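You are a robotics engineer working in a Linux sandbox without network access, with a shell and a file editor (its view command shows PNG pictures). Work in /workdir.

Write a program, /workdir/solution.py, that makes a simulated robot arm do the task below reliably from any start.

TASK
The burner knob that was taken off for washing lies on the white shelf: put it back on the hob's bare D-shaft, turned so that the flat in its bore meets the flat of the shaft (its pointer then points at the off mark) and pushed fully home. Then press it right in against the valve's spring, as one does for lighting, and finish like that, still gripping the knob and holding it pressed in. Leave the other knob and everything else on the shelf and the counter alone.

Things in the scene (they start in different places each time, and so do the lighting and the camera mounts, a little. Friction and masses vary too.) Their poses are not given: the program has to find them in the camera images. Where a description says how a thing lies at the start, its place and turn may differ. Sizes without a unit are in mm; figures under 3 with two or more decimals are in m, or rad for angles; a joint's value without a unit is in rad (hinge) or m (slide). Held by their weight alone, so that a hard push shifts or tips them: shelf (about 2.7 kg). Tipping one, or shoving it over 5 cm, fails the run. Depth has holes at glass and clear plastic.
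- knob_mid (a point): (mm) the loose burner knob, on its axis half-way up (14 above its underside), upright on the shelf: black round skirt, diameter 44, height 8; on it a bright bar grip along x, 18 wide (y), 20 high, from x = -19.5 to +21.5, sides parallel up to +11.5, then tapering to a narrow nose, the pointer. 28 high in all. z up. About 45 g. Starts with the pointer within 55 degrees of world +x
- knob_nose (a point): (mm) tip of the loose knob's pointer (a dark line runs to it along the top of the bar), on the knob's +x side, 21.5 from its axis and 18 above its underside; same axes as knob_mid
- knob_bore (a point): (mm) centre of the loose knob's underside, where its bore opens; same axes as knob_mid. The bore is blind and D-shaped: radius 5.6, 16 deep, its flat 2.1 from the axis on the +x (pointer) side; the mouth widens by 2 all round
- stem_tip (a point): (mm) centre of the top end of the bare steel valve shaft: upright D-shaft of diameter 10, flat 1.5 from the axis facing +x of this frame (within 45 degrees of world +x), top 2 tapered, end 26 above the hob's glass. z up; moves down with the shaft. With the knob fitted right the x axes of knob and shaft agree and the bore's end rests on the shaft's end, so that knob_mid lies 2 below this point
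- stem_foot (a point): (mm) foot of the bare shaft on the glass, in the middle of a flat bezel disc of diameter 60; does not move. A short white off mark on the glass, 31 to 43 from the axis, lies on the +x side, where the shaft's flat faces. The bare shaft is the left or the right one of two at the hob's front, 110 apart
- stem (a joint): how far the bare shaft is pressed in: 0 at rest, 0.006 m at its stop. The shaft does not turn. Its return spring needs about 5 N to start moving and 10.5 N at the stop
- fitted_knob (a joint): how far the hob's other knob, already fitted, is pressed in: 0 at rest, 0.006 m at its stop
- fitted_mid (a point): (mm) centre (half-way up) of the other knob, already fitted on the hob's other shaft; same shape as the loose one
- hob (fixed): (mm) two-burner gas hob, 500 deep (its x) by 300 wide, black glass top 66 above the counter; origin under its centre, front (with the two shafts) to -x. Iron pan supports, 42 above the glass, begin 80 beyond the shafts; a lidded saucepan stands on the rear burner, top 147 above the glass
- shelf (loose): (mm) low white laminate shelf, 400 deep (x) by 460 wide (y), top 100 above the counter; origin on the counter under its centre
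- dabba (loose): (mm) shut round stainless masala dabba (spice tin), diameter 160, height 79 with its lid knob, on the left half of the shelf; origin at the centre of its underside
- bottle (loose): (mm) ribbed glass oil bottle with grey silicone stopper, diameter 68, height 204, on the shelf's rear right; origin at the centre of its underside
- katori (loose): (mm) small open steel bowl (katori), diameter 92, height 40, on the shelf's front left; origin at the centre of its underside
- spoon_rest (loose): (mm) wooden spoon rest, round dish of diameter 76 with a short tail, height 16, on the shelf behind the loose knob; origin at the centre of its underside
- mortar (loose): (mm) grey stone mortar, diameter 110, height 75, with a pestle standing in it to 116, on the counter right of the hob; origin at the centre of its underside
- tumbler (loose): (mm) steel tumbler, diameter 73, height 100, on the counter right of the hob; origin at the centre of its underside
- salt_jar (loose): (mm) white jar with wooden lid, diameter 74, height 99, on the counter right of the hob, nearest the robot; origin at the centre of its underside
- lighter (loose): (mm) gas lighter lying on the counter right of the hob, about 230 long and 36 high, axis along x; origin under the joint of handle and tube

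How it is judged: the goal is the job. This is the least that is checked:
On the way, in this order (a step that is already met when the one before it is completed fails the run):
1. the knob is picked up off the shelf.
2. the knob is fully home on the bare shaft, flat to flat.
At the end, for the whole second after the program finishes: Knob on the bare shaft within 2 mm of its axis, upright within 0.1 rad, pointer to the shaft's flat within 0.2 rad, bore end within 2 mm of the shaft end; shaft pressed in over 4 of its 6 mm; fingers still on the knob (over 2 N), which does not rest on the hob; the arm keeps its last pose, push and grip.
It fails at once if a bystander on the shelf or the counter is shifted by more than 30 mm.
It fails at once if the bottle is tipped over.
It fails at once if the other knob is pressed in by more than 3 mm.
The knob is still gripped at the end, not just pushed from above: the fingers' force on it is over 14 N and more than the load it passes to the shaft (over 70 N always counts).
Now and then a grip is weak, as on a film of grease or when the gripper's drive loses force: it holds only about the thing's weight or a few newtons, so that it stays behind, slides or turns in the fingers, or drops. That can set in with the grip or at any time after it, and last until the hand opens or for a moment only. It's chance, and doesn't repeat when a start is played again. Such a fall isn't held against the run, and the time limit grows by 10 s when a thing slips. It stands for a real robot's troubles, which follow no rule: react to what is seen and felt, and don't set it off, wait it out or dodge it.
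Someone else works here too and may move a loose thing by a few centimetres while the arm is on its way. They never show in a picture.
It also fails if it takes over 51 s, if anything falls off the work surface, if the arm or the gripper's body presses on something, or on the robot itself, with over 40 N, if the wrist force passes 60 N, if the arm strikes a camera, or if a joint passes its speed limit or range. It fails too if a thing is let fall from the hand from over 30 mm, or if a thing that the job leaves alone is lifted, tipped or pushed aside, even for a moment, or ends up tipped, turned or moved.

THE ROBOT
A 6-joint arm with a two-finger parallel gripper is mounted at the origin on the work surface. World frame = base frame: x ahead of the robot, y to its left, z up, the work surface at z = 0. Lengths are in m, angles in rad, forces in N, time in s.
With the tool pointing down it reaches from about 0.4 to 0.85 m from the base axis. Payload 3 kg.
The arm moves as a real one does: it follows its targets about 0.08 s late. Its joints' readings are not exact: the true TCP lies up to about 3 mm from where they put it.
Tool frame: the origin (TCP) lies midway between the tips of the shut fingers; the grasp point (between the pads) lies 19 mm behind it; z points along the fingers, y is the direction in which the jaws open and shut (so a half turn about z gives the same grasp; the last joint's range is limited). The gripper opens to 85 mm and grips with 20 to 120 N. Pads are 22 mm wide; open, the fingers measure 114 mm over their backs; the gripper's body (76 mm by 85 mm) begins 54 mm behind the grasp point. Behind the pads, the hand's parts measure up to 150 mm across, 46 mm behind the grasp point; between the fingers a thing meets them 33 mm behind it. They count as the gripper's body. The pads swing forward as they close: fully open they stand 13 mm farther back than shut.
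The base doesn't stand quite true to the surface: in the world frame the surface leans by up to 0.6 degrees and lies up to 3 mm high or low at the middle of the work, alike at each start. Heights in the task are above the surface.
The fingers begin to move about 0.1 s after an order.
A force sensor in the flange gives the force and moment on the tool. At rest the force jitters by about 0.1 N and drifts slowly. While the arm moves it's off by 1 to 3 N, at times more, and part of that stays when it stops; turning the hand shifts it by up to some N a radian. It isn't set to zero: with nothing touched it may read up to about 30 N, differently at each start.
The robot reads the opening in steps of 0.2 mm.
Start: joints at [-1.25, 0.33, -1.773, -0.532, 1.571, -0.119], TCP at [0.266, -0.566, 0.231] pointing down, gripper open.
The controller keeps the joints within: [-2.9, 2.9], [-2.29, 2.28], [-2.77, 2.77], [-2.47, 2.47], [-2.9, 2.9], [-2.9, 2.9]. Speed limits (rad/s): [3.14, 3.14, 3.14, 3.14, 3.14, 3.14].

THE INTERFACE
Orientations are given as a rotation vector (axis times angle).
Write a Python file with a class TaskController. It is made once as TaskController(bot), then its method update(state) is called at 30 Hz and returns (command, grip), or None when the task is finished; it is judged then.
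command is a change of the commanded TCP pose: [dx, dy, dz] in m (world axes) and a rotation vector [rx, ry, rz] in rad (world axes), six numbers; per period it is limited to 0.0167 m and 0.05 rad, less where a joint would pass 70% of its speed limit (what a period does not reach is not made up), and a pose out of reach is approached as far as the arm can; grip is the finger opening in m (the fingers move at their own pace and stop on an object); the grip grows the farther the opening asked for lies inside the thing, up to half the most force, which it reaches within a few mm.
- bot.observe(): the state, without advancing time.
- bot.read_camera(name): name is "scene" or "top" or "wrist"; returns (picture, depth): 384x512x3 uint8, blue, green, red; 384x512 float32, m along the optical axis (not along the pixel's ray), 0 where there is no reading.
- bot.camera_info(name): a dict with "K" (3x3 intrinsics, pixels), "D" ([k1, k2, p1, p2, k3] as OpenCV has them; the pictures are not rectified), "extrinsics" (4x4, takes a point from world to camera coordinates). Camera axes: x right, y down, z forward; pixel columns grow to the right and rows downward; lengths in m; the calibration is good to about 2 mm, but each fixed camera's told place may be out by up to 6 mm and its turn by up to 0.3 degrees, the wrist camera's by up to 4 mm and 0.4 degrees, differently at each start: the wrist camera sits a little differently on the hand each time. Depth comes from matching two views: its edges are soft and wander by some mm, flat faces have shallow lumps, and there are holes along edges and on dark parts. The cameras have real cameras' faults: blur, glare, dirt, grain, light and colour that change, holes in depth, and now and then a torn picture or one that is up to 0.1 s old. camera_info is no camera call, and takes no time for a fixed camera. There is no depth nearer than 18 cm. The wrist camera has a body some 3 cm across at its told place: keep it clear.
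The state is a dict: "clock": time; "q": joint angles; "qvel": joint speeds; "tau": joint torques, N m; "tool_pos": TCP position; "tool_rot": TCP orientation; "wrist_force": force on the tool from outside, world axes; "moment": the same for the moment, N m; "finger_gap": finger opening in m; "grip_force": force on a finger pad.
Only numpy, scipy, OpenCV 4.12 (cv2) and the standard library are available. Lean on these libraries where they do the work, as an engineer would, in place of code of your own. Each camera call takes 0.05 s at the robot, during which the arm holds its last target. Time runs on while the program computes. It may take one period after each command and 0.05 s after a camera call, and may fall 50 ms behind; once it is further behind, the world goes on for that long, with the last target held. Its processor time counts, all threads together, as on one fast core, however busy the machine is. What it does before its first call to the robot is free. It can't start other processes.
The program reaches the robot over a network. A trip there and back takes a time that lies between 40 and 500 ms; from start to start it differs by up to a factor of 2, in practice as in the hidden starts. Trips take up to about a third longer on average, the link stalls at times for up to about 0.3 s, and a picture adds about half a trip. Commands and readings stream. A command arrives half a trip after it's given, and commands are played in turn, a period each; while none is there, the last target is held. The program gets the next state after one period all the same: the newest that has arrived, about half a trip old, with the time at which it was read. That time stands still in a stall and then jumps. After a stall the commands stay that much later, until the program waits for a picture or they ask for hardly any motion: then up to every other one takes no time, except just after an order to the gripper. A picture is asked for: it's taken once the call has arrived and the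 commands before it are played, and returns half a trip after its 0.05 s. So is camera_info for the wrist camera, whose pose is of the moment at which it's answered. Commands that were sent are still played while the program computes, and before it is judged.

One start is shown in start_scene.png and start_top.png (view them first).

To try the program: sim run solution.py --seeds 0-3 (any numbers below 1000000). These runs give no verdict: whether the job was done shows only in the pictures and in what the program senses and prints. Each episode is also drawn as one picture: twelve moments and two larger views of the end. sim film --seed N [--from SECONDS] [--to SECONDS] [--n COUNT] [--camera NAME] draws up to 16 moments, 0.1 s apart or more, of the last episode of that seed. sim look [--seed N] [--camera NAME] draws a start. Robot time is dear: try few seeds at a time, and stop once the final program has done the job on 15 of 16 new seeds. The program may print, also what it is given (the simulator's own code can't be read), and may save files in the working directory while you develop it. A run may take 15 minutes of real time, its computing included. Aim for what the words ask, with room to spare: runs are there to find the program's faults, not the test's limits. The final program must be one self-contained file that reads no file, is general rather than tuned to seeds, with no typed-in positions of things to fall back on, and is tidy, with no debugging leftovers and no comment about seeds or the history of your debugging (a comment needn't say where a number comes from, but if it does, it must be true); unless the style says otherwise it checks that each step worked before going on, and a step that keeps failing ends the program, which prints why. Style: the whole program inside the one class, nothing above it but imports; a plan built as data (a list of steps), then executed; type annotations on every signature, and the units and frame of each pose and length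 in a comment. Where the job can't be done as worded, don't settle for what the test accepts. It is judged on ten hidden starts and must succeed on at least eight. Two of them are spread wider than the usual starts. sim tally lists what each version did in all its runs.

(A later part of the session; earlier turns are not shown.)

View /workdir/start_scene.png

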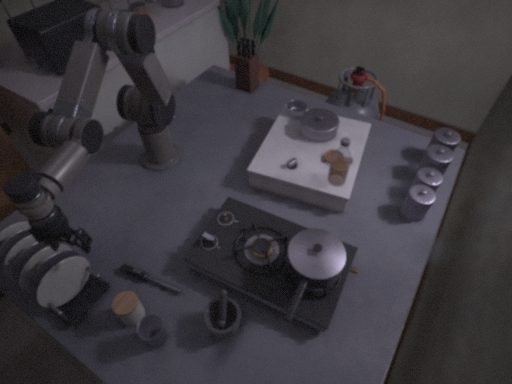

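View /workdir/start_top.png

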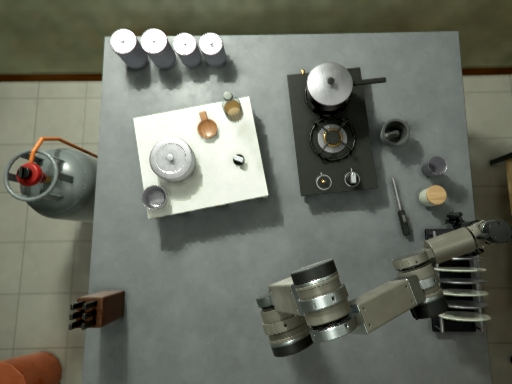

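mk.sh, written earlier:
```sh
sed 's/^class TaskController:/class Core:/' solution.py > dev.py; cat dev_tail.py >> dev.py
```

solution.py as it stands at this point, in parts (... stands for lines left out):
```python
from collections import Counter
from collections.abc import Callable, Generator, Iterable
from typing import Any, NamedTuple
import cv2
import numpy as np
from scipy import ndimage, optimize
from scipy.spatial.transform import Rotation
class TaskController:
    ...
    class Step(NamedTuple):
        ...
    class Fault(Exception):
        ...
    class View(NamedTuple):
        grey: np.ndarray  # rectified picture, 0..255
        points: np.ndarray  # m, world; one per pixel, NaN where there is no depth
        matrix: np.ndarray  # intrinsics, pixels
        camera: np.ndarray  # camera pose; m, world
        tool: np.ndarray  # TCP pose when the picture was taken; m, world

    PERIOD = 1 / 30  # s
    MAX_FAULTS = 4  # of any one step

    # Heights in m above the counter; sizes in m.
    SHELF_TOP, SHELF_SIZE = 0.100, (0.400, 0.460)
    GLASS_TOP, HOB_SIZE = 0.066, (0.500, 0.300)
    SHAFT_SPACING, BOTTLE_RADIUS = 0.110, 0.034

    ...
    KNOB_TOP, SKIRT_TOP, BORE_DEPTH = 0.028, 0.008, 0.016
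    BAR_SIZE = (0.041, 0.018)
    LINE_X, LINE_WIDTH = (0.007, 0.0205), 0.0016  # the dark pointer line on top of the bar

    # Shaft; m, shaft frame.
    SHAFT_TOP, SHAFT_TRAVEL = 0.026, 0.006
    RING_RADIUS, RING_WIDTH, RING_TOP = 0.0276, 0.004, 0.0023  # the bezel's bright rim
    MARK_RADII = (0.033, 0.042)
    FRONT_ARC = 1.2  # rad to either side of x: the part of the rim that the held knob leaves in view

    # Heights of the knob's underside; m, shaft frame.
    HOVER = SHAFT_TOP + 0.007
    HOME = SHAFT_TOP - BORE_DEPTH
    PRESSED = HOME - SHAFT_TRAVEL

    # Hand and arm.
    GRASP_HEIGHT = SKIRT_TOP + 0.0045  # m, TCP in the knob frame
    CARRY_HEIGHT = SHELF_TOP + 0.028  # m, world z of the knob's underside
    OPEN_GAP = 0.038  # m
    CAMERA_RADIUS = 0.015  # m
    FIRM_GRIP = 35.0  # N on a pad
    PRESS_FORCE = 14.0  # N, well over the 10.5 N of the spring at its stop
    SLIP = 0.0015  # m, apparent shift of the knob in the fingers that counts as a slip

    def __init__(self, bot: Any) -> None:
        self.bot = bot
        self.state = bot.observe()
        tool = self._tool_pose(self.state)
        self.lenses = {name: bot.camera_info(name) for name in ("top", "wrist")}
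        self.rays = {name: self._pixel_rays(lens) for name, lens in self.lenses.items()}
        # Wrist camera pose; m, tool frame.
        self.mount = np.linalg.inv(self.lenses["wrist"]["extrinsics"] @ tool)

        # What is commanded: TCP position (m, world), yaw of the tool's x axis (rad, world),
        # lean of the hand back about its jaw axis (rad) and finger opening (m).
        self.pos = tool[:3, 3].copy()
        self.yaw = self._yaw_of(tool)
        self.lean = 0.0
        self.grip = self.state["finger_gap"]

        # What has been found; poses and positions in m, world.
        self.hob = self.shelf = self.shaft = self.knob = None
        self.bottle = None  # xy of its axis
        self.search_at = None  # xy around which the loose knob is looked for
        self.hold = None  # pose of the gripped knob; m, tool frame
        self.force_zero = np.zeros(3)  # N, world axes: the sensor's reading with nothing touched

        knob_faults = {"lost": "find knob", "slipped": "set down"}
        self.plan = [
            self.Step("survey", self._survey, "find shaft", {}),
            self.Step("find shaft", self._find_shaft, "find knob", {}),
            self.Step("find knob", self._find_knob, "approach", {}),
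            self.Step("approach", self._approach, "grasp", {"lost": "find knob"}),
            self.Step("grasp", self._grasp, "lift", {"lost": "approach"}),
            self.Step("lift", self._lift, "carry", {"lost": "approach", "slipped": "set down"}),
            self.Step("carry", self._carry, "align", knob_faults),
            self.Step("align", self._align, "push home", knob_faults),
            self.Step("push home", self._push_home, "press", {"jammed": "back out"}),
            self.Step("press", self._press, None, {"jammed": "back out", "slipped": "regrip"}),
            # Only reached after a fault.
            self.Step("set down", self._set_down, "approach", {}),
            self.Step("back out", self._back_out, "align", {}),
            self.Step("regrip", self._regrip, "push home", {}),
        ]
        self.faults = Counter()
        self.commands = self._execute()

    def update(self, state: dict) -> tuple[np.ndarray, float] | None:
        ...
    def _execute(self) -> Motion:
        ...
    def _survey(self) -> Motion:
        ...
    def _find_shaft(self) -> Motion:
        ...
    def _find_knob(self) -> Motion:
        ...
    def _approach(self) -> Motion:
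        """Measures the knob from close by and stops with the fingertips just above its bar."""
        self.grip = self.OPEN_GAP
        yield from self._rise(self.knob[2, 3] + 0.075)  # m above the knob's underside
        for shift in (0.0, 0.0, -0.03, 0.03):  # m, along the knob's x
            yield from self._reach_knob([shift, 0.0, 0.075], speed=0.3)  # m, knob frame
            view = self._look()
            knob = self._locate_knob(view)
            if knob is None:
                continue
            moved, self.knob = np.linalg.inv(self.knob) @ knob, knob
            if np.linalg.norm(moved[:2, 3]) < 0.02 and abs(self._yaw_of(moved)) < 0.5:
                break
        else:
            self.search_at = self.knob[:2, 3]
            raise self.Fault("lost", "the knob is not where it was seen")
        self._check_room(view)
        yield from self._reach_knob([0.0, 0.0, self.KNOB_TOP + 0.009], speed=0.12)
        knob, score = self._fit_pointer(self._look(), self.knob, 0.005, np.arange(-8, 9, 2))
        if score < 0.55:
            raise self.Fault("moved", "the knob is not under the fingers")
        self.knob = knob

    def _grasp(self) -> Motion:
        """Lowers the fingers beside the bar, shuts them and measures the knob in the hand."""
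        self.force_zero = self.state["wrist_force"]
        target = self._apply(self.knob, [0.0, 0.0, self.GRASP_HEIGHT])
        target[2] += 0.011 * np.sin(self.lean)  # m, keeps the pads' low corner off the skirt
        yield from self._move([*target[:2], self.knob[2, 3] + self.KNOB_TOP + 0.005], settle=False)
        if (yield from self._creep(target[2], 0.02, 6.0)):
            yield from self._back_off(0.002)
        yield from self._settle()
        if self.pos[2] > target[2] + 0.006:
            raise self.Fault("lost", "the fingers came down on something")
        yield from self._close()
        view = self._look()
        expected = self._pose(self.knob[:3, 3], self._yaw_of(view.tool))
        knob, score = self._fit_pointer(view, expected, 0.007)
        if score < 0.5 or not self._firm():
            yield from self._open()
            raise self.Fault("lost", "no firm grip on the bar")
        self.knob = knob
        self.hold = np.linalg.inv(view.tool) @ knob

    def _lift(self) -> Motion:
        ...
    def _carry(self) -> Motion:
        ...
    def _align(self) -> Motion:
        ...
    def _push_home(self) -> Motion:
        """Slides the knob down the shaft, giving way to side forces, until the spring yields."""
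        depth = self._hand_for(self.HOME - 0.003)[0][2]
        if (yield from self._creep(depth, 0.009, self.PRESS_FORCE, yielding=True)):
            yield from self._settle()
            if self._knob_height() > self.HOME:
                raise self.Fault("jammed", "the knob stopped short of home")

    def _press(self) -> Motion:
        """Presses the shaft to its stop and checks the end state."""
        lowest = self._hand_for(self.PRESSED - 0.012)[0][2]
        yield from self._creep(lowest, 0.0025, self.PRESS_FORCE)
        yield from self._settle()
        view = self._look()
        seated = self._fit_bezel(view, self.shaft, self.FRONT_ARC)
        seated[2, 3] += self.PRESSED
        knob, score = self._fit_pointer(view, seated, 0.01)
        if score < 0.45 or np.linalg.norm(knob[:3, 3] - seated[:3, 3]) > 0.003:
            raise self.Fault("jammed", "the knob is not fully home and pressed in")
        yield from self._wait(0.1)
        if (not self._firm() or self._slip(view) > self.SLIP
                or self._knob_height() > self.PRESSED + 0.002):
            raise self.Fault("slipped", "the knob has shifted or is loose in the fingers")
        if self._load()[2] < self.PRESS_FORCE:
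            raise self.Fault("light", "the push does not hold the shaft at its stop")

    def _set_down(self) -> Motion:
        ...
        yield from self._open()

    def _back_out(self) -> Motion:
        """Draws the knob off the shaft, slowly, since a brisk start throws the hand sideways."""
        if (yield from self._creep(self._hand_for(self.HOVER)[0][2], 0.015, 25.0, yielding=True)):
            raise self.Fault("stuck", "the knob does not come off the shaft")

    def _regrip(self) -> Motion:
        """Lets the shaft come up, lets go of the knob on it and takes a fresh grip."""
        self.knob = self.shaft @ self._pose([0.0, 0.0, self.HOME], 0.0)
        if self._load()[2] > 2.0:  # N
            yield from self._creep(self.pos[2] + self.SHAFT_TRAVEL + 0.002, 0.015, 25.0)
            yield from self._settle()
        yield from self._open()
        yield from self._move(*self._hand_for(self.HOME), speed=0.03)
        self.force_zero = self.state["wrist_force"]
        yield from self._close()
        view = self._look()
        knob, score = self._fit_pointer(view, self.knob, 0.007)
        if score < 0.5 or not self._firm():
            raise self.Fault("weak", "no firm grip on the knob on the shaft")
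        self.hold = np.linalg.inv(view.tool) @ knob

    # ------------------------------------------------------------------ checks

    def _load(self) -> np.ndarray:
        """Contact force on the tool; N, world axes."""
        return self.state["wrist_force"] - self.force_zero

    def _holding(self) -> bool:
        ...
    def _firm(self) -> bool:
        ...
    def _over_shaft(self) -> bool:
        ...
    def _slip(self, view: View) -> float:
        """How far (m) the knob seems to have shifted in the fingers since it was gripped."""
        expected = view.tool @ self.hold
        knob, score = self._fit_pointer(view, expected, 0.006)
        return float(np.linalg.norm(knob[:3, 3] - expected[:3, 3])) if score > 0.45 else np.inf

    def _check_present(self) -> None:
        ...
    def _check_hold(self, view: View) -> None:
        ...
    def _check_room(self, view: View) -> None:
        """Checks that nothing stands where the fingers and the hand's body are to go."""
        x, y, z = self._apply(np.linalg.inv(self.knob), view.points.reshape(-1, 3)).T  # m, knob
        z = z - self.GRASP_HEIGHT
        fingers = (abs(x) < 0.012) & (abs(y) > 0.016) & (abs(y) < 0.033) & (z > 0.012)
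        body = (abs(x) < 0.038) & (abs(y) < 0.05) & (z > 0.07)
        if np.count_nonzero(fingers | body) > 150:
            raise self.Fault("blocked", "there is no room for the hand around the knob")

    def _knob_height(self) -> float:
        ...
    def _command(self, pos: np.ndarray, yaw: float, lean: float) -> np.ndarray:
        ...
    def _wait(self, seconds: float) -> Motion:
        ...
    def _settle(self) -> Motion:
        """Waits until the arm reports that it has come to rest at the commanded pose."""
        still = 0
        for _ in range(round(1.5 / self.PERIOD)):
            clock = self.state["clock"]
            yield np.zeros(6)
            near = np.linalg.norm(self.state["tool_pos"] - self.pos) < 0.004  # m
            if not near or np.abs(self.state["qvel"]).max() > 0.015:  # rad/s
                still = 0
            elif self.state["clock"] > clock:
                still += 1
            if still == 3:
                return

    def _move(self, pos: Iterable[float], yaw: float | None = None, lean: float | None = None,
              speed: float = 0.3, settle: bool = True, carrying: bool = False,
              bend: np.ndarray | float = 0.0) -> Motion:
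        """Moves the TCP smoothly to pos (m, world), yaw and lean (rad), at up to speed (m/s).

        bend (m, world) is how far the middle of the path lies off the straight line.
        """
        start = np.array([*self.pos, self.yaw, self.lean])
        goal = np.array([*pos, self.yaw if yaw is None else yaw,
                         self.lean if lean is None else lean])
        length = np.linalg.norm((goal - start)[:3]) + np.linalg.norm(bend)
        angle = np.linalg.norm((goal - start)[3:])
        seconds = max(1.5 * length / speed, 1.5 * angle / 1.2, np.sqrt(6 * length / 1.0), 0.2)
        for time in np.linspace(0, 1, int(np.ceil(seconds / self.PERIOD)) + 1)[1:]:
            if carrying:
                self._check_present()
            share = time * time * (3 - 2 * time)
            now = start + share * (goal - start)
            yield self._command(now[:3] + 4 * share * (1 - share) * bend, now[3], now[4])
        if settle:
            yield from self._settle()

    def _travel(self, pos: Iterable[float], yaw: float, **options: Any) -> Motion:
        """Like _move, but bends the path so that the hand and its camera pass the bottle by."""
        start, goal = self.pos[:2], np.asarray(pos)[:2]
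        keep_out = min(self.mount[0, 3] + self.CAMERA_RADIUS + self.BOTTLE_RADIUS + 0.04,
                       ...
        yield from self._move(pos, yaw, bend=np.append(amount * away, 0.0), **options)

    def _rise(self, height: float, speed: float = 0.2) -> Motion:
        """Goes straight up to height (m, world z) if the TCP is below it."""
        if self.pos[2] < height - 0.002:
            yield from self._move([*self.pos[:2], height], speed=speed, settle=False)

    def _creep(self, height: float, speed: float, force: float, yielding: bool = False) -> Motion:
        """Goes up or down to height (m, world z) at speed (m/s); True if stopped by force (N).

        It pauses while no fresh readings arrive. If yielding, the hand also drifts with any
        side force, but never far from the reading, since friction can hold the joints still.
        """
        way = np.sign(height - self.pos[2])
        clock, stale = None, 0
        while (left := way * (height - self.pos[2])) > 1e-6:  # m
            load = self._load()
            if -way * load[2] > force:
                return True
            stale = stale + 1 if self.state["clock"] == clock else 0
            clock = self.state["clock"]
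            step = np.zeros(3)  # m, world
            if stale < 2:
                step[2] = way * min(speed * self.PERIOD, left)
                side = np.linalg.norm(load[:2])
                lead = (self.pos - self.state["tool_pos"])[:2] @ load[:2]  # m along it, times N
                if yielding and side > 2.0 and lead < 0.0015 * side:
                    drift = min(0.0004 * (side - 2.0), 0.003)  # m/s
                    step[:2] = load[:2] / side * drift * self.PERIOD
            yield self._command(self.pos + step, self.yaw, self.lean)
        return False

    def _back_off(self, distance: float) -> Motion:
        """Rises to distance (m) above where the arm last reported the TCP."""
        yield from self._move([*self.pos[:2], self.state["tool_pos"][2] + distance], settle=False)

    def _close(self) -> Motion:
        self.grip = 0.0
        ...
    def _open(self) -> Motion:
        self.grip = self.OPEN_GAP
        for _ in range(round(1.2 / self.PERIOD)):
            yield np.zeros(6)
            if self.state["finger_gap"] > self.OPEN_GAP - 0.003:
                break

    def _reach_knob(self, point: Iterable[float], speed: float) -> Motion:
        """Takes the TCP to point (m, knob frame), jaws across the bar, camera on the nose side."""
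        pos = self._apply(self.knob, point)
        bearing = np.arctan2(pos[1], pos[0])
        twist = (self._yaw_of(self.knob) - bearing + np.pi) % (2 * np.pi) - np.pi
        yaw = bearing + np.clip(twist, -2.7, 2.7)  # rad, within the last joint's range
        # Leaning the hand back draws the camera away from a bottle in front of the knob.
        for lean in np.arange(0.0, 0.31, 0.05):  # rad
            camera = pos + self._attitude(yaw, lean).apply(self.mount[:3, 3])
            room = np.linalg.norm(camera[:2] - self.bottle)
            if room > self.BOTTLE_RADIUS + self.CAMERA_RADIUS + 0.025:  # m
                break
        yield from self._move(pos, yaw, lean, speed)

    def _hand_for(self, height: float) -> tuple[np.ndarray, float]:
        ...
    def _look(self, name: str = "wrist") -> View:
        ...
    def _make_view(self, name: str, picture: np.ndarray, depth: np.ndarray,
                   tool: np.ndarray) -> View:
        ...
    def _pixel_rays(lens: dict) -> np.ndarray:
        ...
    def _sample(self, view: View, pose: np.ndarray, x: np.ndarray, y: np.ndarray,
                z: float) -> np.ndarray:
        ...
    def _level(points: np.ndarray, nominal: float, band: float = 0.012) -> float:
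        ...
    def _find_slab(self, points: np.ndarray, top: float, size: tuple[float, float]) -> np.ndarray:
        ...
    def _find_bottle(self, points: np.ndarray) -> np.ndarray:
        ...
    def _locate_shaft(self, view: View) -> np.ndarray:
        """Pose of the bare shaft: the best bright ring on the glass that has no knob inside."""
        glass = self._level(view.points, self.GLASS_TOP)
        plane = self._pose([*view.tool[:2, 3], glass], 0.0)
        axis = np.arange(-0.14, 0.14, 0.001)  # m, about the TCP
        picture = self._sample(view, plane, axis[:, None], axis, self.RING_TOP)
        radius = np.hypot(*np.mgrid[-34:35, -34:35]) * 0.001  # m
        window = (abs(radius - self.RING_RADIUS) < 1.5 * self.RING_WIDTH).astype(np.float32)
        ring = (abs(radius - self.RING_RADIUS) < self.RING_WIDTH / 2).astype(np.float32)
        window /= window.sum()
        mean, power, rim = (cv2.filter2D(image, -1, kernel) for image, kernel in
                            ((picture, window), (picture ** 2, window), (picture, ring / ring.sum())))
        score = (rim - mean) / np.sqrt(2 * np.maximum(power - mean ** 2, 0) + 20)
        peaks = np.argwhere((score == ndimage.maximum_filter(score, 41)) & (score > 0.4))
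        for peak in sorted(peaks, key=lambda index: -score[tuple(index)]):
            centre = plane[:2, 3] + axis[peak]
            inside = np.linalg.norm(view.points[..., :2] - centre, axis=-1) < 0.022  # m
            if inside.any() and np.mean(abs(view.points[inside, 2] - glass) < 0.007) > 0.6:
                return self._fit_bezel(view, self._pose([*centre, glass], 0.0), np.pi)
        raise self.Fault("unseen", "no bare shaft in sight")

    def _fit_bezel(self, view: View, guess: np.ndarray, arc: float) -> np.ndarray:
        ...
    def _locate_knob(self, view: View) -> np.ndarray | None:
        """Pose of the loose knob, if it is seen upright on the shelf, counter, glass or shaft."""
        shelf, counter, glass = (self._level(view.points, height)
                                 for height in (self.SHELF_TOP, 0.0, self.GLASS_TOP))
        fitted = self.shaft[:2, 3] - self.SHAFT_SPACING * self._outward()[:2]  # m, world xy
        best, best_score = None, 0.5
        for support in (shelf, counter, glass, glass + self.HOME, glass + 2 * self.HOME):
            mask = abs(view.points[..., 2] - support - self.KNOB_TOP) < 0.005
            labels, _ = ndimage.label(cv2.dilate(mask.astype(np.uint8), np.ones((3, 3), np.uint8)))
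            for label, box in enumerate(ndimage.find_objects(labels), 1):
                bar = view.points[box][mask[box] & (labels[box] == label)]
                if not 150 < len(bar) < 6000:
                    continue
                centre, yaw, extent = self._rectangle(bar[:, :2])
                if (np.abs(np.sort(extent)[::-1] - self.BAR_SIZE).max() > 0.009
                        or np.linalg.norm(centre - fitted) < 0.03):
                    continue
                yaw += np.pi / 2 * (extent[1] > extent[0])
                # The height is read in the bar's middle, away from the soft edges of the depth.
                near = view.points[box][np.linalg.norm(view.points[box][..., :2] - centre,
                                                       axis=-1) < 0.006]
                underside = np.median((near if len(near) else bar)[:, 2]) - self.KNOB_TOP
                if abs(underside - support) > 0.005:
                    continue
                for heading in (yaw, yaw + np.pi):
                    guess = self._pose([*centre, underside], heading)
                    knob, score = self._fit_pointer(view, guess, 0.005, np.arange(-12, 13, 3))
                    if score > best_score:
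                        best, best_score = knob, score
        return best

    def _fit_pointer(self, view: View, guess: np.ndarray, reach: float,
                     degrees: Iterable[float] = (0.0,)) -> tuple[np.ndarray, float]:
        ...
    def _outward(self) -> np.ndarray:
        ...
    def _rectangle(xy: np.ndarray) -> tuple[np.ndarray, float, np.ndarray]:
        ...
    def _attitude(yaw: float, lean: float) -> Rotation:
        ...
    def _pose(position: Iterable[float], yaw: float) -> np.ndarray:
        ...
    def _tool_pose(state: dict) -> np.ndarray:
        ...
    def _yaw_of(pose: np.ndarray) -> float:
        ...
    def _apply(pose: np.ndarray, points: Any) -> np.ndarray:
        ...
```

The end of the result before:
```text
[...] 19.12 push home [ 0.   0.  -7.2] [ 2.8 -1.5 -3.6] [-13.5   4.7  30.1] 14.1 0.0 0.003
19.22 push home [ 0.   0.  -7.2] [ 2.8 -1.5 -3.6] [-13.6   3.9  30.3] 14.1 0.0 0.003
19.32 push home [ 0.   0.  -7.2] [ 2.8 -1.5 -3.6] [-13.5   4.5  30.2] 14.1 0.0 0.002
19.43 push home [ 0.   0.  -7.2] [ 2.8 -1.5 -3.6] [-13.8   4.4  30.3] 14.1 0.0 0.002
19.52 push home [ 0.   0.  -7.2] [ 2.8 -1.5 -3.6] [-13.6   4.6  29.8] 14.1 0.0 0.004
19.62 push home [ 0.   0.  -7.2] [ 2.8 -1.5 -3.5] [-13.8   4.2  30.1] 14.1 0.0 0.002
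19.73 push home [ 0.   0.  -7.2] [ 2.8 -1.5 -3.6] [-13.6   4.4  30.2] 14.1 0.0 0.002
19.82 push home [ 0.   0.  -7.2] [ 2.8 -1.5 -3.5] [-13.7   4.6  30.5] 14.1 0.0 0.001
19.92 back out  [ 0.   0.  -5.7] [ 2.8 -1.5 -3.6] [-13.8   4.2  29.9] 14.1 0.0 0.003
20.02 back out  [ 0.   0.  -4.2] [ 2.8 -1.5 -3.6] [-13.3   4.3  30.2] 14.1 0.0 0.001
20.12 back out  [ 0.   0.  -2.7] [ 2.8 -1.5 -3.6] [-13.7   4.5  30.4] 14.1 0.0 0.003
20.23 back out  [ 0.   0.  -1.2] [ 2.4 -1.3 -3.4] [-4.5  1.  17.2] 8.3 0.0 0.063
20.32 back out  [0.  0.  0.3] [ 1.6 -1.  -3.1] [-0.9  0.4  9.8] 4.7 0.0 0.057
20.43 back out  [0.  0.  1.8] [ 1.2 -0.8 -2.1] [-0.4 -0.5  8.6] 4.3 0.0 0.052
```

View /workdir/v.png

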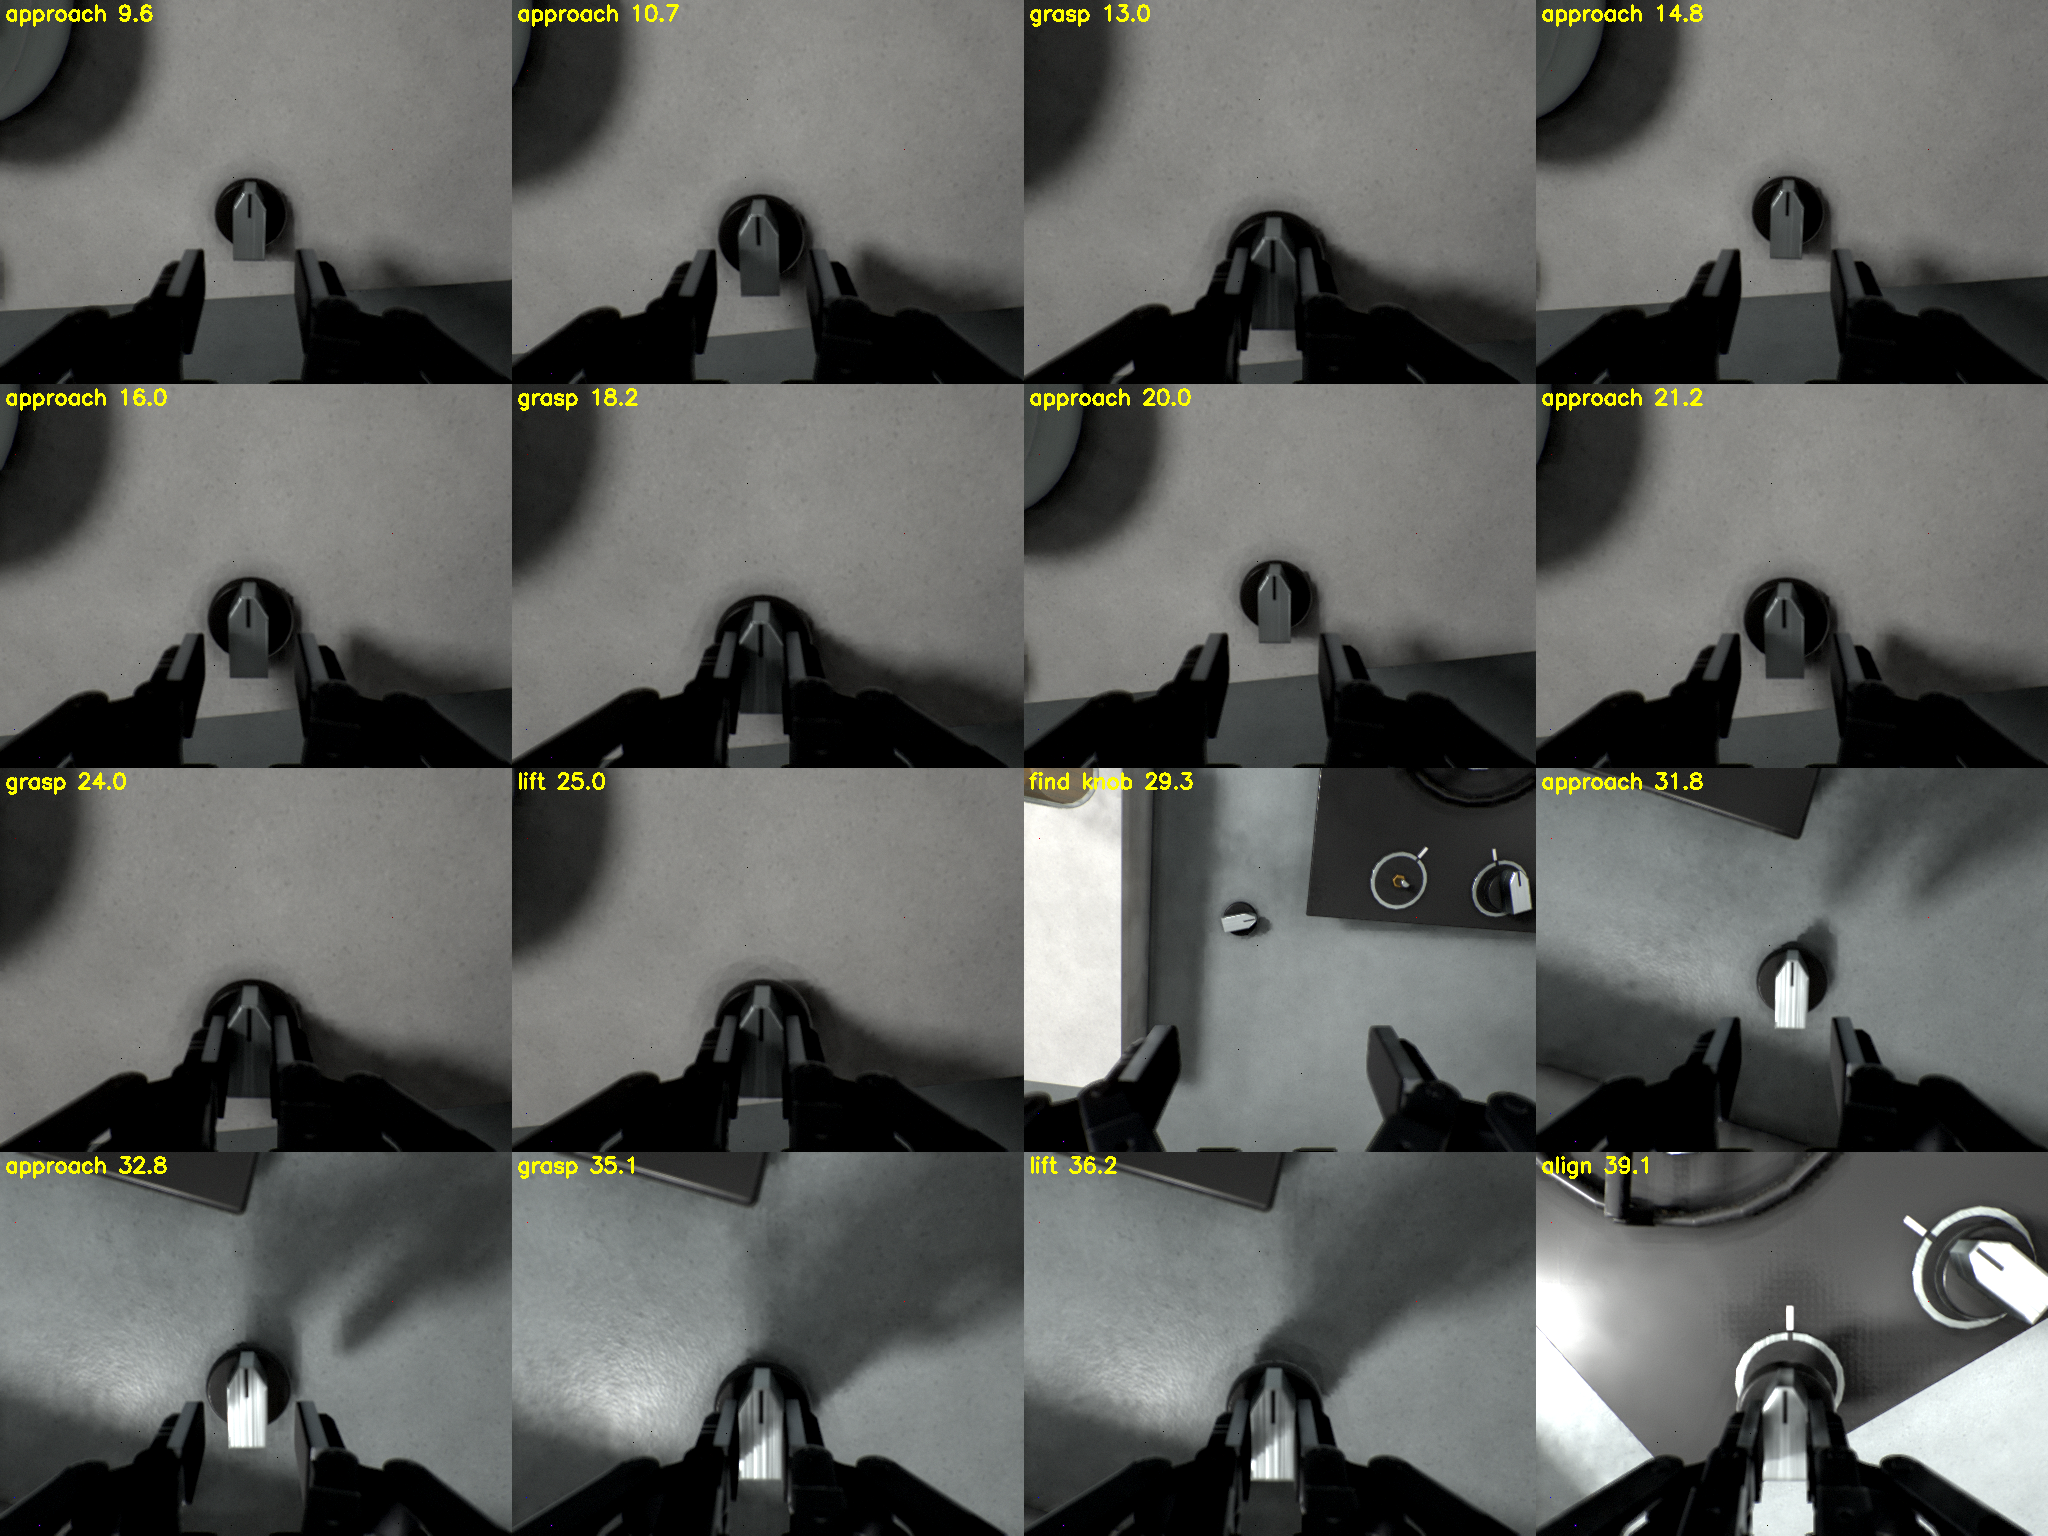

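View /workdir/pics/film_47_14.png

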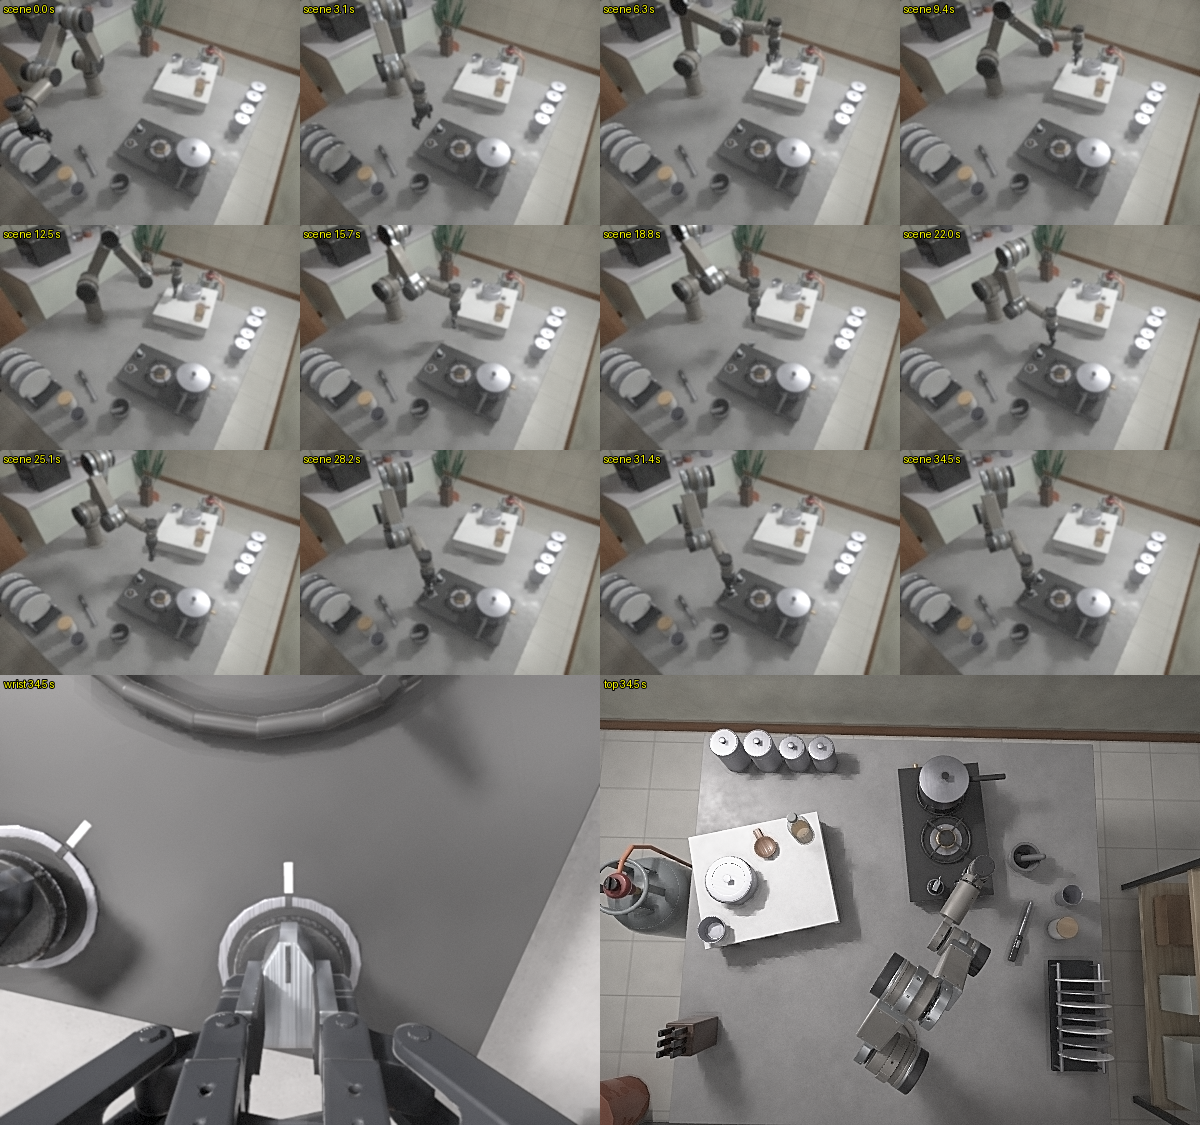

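```bash
cd /workdir; python3 - <<'E'
s=open('solution.py').read()
def rep(a,b):
    global s
    assert s.count(a)==1,(s.count(a),a); s=s.replace(a,b)
a=s.index('        knob_faults = {'); b=s.index("        self.faults = Counter()")
s=s[:a]+'''        in_flight = {"lost": "find knob", "slipped": "set down"}
        on_shaft = {"lost": "find knob", "slipped": "let go", "jammed": "back out"}
        self.plan = [
            self.Step("survey", self._survey, "find shaft", {}),
            self.Step("find shaft", self._find_shaft, "find knob", {}),
            self.Step("find knob", self._find_knob, "approach", {}),
            self.Step("approach", self._approach, "descend", {"lost": "find knob"}),
            self.Step("descend", self._descend, "grip", {"blocked": "approach"}),
            self.Step("grip", self._grip, "lift", {"missed": "approach"}),
            self.Step("lift", self._lift, "carry", in_flight | {"lost": "approach"}),
            self.Step("carry", self._carry, "align", in_flight),
            self.Step("align", self._align, "push home", in_flight),
            self.Step("push home", self._push_home, "press", on_shaft),
            self.Step("press", self._press, None, on_shaft),
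            # Only reached after a fault.
            self.Step("set down", self._set_down, "descend", {}),
            self.Step("back out", self._back_out, "align", in_flight),
            self.Step("let go", self._let_go, "regrip", {}),
            self.Step("regrip", self._grip, "push home", {"missed": "approach"}),
        ]
'''+s[b:]
a=s.index('    def _grasp('); b=s.index("    def _lift")
s=s[:a]+'''    def _descend(self) -> Motion:
        """Lowers the open fingers to both sides of the bar, stopping at any touch."""
        self.force_zero = self.state["wrist_force"]
        target = self._apply(self.knob, [0.0, 0.0, self.GRASP_HEIGHT])  # m, world
        target[2] += 0.011 * np.sin(self.lean)  # m, keeps the pads' low corner off the skirt
        yield from self._move([*target[:2], self.pos[2]], settle=False)
        if (yield from self._creep(target[2], 0.02, 6.0)):
            yield from self._move([*target[:2], self.state["tool_pos"][2] + 0.002], settle=False)
        yield from self._settle()
        if self.pos[2] > target[2] + 0.006:
            raise self.Fault("blocked", "the fingers came down on something")

    def _grip(self) -> Motion:
        """Shuts the fingers on the bar and measures how the knob sits between them."""
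        self.force_zero = self.state["wrist_force"]
        yield from self._fingers(0.0, self._firm)
        yield from self._wait(0.1)
        view = self._look()
        expected = self._pose(self.knob[:3, 3], self._yaw_of(view.tool))
        knob, score = self._fit_pointer(view, expected, 0.007)
        missed = score < self.MATCH or not self._holding()
        if missed or not self._firm():
            yield from self._open()
            raise self.Fault("missed" if missed else "weak", "no firm grip on the bar")
        self.knob = knob
        self.hold = np.linalg.inv(view.tool) @ knob

'''+s[b:]
a=s.index('    def _regrip('); b=s.index("    # ------------------------------------------------------------------ checks")
s=s[:a]+'''    def _let_go(self) -> Motion:
        """Lets the shaft come up and frees the knob on it, ready for a fresh grip."""
        self.knob = self.shaft @ self._pose([0.0, 0.0, self.HOME], 0.0)
        yield from self._creep(self.pos[2] + self.SHAFT_TRAVEL + 0.002, 0.015, 25.0)
        yield from self._settle()
        yield from self._open()
        yield from self._move(*self._hand_for(self.HOME), speed=0.03)

'''+s[b:]
a=s.index('    def _back_off('); b=s.index("    def _reach_knob")
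s=s[:a]+'''    def _fingers(self, gap: float, done: Callable[[], bool]) -> Motion:
        """Orders a finger opening (m) and waits for done, but not for long."""
        self.grip = gap
        for _ in range(round(1.2 / self.PERIOD)):
            yield np.zeros(6)
            if done():
                return

    def _open(self) -> Motion:
        yield from self._fingers(self.OPEN_GAP,
                                 lambda: self.state["finger_gap"] > self.OPEN_GAP - 0.003)

'''+s[b:]
rep("MAX_FAULTS = 4","MAX_FAULTS = 5")
rep('''    SLIP = 0.0015''','''    MATCH = 0.5  # the least correlation at which the pointer line counts as seen
    SLIP = 0.0015''')
rep("if score < 0.55:","if score < self.MATCH:")
rep("if score < 0.45 or","if score < self.MATCH or")
rep('''        return float(np.linalg.norm(knob[:3, 3] - expected[:3, 3])) if score > 0.45 else np.inf''','''        return np.linalg.norm((knob - expected)[:3, 3]) if score > self.MATCH else np.inf''')
rep("best, best_score = None, 0.5\n","best, best_score = None, self.MATCH\n")
rep("self._creep(lowest, 0.0025, self.PRESS_FORCE)","self._creep(lowest, 0.0025, self.PRESS_FORCE, fitting=True)")
s=s.replace("yielding=True","fitting=True").replace("yielding: bool","fitting: bool").replace("if yielding and","if fitting and")
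rep('''It pauses while no fresh readings arrive. If yielding, the hand also drifts with any
        side force, but never far from the reading, since friction can hold the joints still.''','''It pauses while no fresh readings arrive. When fitting the gripped knob, the hand drifts
        with any side force, but never far from the reading: friction can hold the joints still.''')
rep('''            load = self._load()
            if -way''','''            if fitting:
                self._check_present()
            load = self._load()
            if -way''')
rep('''        fingers = (abs(x) < 0.012) & (abs(y) > 0.016) & (abs(y) < 0.033) & (z > 0.012)
        body = (abs(x) < 0.038) & (abs(y) < 0.05) & (z > 0.07)''','''        spread = np.interp(z, [0.025, 0.07], [0.033, 0.058])  # m, out to the fingers' backs
        fingers = (abs(x) < 0.013) & (abs(y) > 0.016) & (abs(y) < spread) & (z > 0.012)
        body = (abs(x) < 0.038) & (abs(y) < 0.043) & (z > 0.07)''')
rep("np.sqrt(6 * length / 1.0), 0.2)","np.sqrt(6 * length), 0.2)")
rep("        seconds = max(","        # The cubic's peaks stay under speed, 1.2 rad/s and 1 m/s^2.\n        seconds = max(")
rep('''                            ((picture, window), (picture ** 2, window), (picture, ring / ring.sum())))''','''                            ((picture, window), (picture ** 2, window), (picture, ring)))''')
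rep("        window /= window.sum()\n","        window, ring = window / window.sum(), ring / ring.sum()\n")
rep("  # rad to either side of x: the part of the rim that the held knob leaves in view","  # rad to either side of x: the rim that the held knob leaves in view")
open('solution.py','w').write(s)
E
awk 'length>100' solution.py; sed -n 95,290p solution.py
```

```text
        self.search_at = None  # xy around which the loose knob is looked for
        self.hold = None  # pose of the gripped knob; m, tool frame
        self.force_zero = np.zeros(3)  # N, world axes: the sensor's reading with nothing touched

        in_flight = {"lost": "find knob", "slipped": "set down"}
        on_shaft = {"lost": "find knob", "slipped": "let go", "jammed": "back out"}
        self.plan = [
            self.Step("survey", self._survey, "find shaft", {}),
            self.Step("find shaft", self._find_shaft, "find knob", {}),
            self.Step("find knob", self._find_knob, "approach", {}),
            self.Step("approach", self._approach, "descend", {"lost": "find knob"}),
            self.Step("descend", self._descend, "grip", {"blocked": "approach"}),
            self.Step("grip", self._grip, "lift", {"missed": "approach"}),
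            self.Step("lift", self._lift, "carry", in_flight | {"lost": "approach"}),
            self.Step("carry", self._carry, "align", in_flight),
            self.Step("align", self._align, "push home", in_flight),
            self.Step("push home", self._push_home, "press", on_shaft),
            self.Step("press", self._press, None, on_shaft),
            # Only reached after a fault.
            self.Step("set down", self._set_down, "descend", {}),
            self.Step("back out", self._back_out, "align", in_flight),
            self.Step("let go", self._let_go, "regrip", {}),
            self.Step("regrip", self._grip, "push home", {"missed": "approach"}),
        ]
        self.faults = Counter()
        self.commands = self._execute()

    def update(self, state: dict) -> tuple[np.ndarray, float] | None:
        self.state = state
        command = next(self.commands, None)
        return None if command is None else (command, self.grip)

    def _execute(self) -> Motion:
        """Runs the plan, following each step's successor or its way out of a fault."""
        steps = {step.name: step for step in self.plan}
        name = self.plan[0].name
        while name is not None:
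            step = steps[name]
            try:
                yield from step.action()
                name = step.then
            except self.Fault as fault:
                kind, reason = fault.args
                self.faults[name] += 1
                if self.faults[name] >= self.MAX_FAULTS:
                    print(f"Giving up: '{name}' failed {self.MAX_FAULTS} times; {reason}.")
                    return
                name = step.on_fault.get(kind, name)
                print(f"{self.state['clock']:.1f} s: '{step.name}': {reason}; next '{name}'.")
        print(f"Done: the knob is home and held pressed in with {self._load()[2]:.0f} N.")

    # ------------------------------------------------------------------ steps

    def _survey(self) -> Motion:
        """Finds the hob, the shelf and the bottle from above."""
        yield from self._wait(self.PERIOD)
        points = self._look("top").points.reshape(-1, 3)
        points = points[(points[:, 0] > 0.1) & (np.hypot(points[:, 0], points[:, 1]) < 1.25)]  # m
        points[:, 2] -= self._level(points, 0.0, 0.025)
        self.hob = self._find_slab(points, self.GLASS_TOP, self.HOB_SIZE)
        self.shelf = self._find_slab(points, self.SHELF_TOP, self.SHELF_SIZE)
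        self.bottle = self._find_bottle(points)
        # The knob lies on the part of the shelf that is free: towards the front right.
        self.search_at = self._apply(self.shelf, [-0.07, -0.06, 0.0])[:2]  # m, shelf frame

    def _find_shaft(self) -> Motion:
        """Looks at the hob's front and finds the bezel that has no knob on it."""
        attempt = self.faults["find shaft"]
        if attempt == 0:
            yield from self._move(self.pos + [0.0, 0.0, 0.05], settle=False)  # m, clear of things
        front = [-self.HOB_SIZE[0] / 2 + 0.035, 0.02 * attempt * (-1) ** attempt, 0.12]  # m, hob
        yield from self._move(self._apply(self.hob, front), self._yaw_of(self.hob))
        self.shaft = self._locate_shaft(self._look())

    def _find_knob(self) -> Motion:
        """Looks down from above all things until the loose knob shows."""
        self.grip = 2 * self.OPEN_GAP
        yield from self._rise(self.CARRY_HEIGHT + 0.04)
        for shift in ([0.0, 0.0], [-0.05, 0.07], [0.07, -0.05]):  # m, world xy
            yield from self._travel(np.append(self.search_at + shift, 0.33), 0.0)  # m, world z
            knob = self._locate_knob(self._look())
            if knob is not None:
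                self.knob = knob
                return
        raise self.Fault("unseen", "no upright loose knob in sight")

    def _approach(self) -> Motion:
        """Measures the knob from close by and stops with the fingertips just above its bar."""
        self.grip = self.OPEN_GAP
        yield from self._rise(self.knob[2, 3] + 0.075)  # m above the knob's underside
        for shift in (0.0, 0.0, -0.03, 0.03):  # m, along the knob's x
            yield from self._reach_knob([shift, 0.0, 0.075], speed=0.3)  # m, knob frame
            view = self._look()
            knob = self._locate_knob(view)
            if knob is None:
                continue
            moved, self.knob = np.linalg.inv(self.knob) @ knob, knob
            if np.linalg.norm(moved[:2, 3]) < 0.02 and abs(self._yaw_of(moved)) < 0.5:
                break
        else:
            self.search_at = self.knob[:2, 3]
            raise self.Fault("lost", "the knob is not where it was seen")
        self._check_room(view)
        yield from self._reach_knob([0.0, 0.0, self.KNOB_TOP + 0.009], speed=0.12)
        knob, score = self._fit_pointer(self._look(), self.knob, 0.005, np.arange(-8, 9, 2))
        if score < self.MATCH:
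            raise self.Fault("moved", "the knob is not under the fingers")
        self.knob = knob

    def _descend(self) -> Motion:
        """Lowers the open fingers to both sides of the bar, stopping at any touch."""
        self.force_zero = self.state["wrist_force"]
        target = self._apply(self.knob, [0.0, 0.0, self.GRASP_HEIGHT])  # m, world
        target[2] += 0.011 * np.sin(self.lean)  # m, keeps the pads' low corner off the skirt
        yield from self._move([*target[:2], self.pos[2]], settle=False)
        if (yield from self._creep(target[2], 0.02, 6.0)):
            yield from self._move([*target[:2], self.state["tool_pos"][2] + 0.002], settle=False)
        yield from self._settle()
        if self.pos[2] > target[2] + 0.006:
            raise self.Fault("blocked", "the fingers came down on something")

    def _grip(self) -> Motion:
        """Shuts the fingers on the bar and measures how the knob sits between them."""
        self.force_zero = self.state["wrist_force"]
        yield from self._fingers(0.0, self._firm)
        yield from self._wait(0.1)
        view = self._look()
        expected = self._pose(self.knob[:3, 3], self._yaw_of(view.tool))
        knob, score = self._fit_pointer(view, expected, 0.007)
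        missed = score < self.MATCH or not self._holding()
        if missed or not self._firm():
            yield from self._open()
            raise self.Fault("missed" if missed else "weak", "no firm grip on the bar")
        self.knob = knob
        self.hold = np.linalg.inv(view.tool) @ knob

    def _lift(self) -> Motion:
        """Raises the knob straight up and checks that it came along."""
        if self._over_shaft():
            yield from self._back_out()
        else:
            yield from self._move(self.pos + [0.0, 0.0, 0.02], speed=0.1)  # m
        self._check_hold(self._look())

    def _carry(self) -> Motion:
        """Takes the knob, low over the shelf, to just above the shaft."""
        height = self.CARRY_HEIGHT + self.GRASP_HEIGHT
        above, yaw = self._hand_for(self.HOVER)
        yield from self._move([*self.pos[:2], height], settle=False, carrying=True)
        yield from self._travel([*above[:2], height], yaw, settle=False, carrying=True)

    def _align(self) -> Motion:
        """Brings the bore over the shaft's end, flat to flat, seeing both in one picture."""
        yield from self._move(*self._hand_for(self.HOVER), speed=0.1, carrying=True)
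        view = self._look()
        self._check_hold(view)
        self.shaft = self._fit_bezel(view, self.shaft, self.FRONT_ARC)
        self.force_zero = self.state["wrist_force"]
        target, yaw = self._hand_for(self.HOVER)
        # What is left after one small correction is taken up by the mouth of the bore.
        if np.linalg.norm(target[:2] - view.tool[:2, 3]) > 0.003 or abs(yaw - self.yaw) > 0.06:
            raise self.Fault("adrift", "the knob is not yet over the shaft")
        yield from self._move(target, yaw, settle=False)

    def _push_home(self) -> Motion:
        """Slides the knob down the shaft, giving way to side forces, until the spring yields."""
        depth = self._hand_for(self.HOME - 0.003)[0][2]
        if (yield from self._creep(depth, 0.009, self.PRESS_FORCE, fitting=True)):
            yield from self._settle()
            if self._knob_height() > self.HOME:
                raise self.Fault("jammed", "the knob stopped short of home")

    def _press(self) -> Motion:
        """Presses the shaft to its stop and checks the end state."""
        lowest = self._hand_for(self.PRESSED - 0.012)[0][2]
        yield from self._creep(lowest, 0.0025, self.PRESS_FORCE, fitting=True)
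        yield from self._settle()
        view = self._look()
        seated = self._fit_bezel(view, self.shaft, self.FRONT_ARC)
        seated[2, 3] += self.PRESSED
        knob, score = self._fit_pointer(view, seated, 0.01)
        if score < self.MATCH or np.linalg.norm(knob[:3, 3] - seated[:3, 3]) > 0.003:
            raise self.Fault("jammed", "the knob is not fully home and pressed in")
        yield from self._wait(0.1)
        if (not self._firm() or self._slip(view) > self.SLIP
                or self._knob_height() > self.PRESSED + 0.002):
            raise self.Fault("slipped", "the knob has shifted or is loose in the fingers")
        if self._load()[2] < self.PRESS_FORCE:
            raise self.Fault("light", "the push does not hold the shaft at its stop")

    def _set_down(self) -> Motion:
        """Stands a badly held knob on what is below it, or on the glass beside the shaft."""
        if self._over_shaft():
            spot = self.shaft[:3, 3] + 0.062 * self._outward()  # m, world: off the bezel
            self.knob = self._pose(spot, self.yaw)
            yield from self._move(self.pos + [0.0, 0.0, 0.012], settle=False)
```

```bash
cd /workdir; python3 - <<'E'
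s=open('solution.py').read()
def rep(a,b):
    global s
    assert s.count(a)==1,(s.count(a),a); s=s.replace(a,b)
rep("expected, 0.007)","expected, 0.008)")
rep('''        if settle:
            yield from self._settle()
''','''        if settle:
            yield from self._settle()
            at_rest = np.abs(self.state["qvel"]).max() < self.REST_SPEED
            if at_rest and np.linalg.norm(self.state["tool_pos"] - self.pos) > 0.008:  # m
                # The goal was out of reach, and the controller does not make up what it skips.
                self.pos = self.state["tool_pos"].copy()
''')
rep('''.max() > 0.015:  # rad/s''','''.max() > self.REST_SPEED:''')
rep('''    MATCH = 0.5''','''    REST_SPEED = 0.015  # rad/s of any joint
    MATCH = 0.5''')
rep("    # Hand and arm.\n","    # Hand, arm and checks.\n")
rep('''        # The knob lies on the part of the shelf that is free: towards the front right.
''','''        # The first look for the knob is at the shelf's free part, towards its front right.
''')
open('solution.py','w').write(s)
E
sh mk.sh; cp dev.py i5.py; cat >> i5.py <<'E'

Dev=TaskController
class TaskController(Dev):
    once=set()
    def _firm(s):
        if s.cur in('align','press') and s.cur not in s.once: s.once.add(s.cur); return False
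        return super()._firm()
E
sed "s/('align','press')/('lift','press')/" i5.py > i6.py; sim run i5.py --seeds 17; sim run i6.py --seeds 18
```

```text
seed 17: ran (39.78 s, 0.09 s of it while the program computed)
  peaks (forces smoothed over 0.04 s; joint_speed as a share of its limit): {'wrist_N': 33.34, 'joint_speed': 0.43}
  printed:
    16.9 s: 'align': the knob is loose in the fingers; next 'set down'.
       align knob in shaft mm [ 0.  -0.7 34.1] deg 0.1 slip 0.0 F [ 0.5 -0.1 -0.6] grip 60
       press knob in shaft mm [ 0.3 -0.2  3.5] deg 0.0 slip 0.0 F [-8.   3.3 19.8] grip 63
    31.1 s: 'press': the knob has shifted or is loose in the fingers; next 'let go'.
       press knob in shaft mm [ 0.6 -1.1  3.4] deg 0.0 slip 0.2 F [-22.1  16.8  21. ] grip 64
    Done: the knob is home and held pressed in with 21 N.
       tag 5597 survey 0.1 | find shaft 0.3 | find knob 3.9 | approach 7.0 | descend 10.1 | grip 11.8 | lift 12.5 | carry 13.4 | align 15.8 | set down 16.9 | descend 21.1 | grip 21.4 | lift 22.1 | carry 23.2 | align 24.3 | push home 25.4 | press 28.3 | let go 31.1 | regrip 32.9 | push home 33.6 | press 33.9 | knob yaw 5 lean 0.00 hold [-2.5 -1.2 14.1]
seed 17 drawn, picture: /workdir/pics/film_50_17.png
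1 run
seed 18: ran (32.77 s, 0.11 s of it while the program computed)
  peaks (forces smoothed over 0.04 s; joint_speed as a share of its limit): {'wrist_N': 40.52, 'joint_speed': 0.25}
  printed:
    12.9 s: 'lift': the knob is loose in the fingers; next 'set down'.
       align knob in shaft mm [ 0.2 -0.1 34. ] deg -0.2 slip 0.3 F [ 0.9 -0.5 -0.3] grip 60
       press knob in shaft mm [ 0.2 -0.7  3.7] deg 0.2 slip 0.3 F [-8.   4.6 20.3] grip 62
    25.9 s: 'press': the knob has shifted or is loose in the fingers; next 'let go'.
       press knob in shaft mm [ 1.6 -0.5  3.5] deg 0.0 slip 0.2 F [-32.7  11.9  22.2] grip 64
    Done: the knob is home and held pressed in with 23 N.
       tag 6984 survey 0.1 | find shaft 0.3 | find knob 4.4 | approach 6.9 | descend 9.7 | grip 11.4 | lift 12.0 | set down 12.9 | descend 15.4 | grip 15.8 | lift 16.4 | carry 17.3 | align 19.4 | push home 20.5 | press 23.4 | let go 25.9 | regrip 27.6 | push home 28.2 | press 28.5 | knob yaw -2 lean 0.00 hold [ 0.   0.  14.1]
seed 18 drawn, picture: /workdir/pics/film_51_18.png
1 run
```

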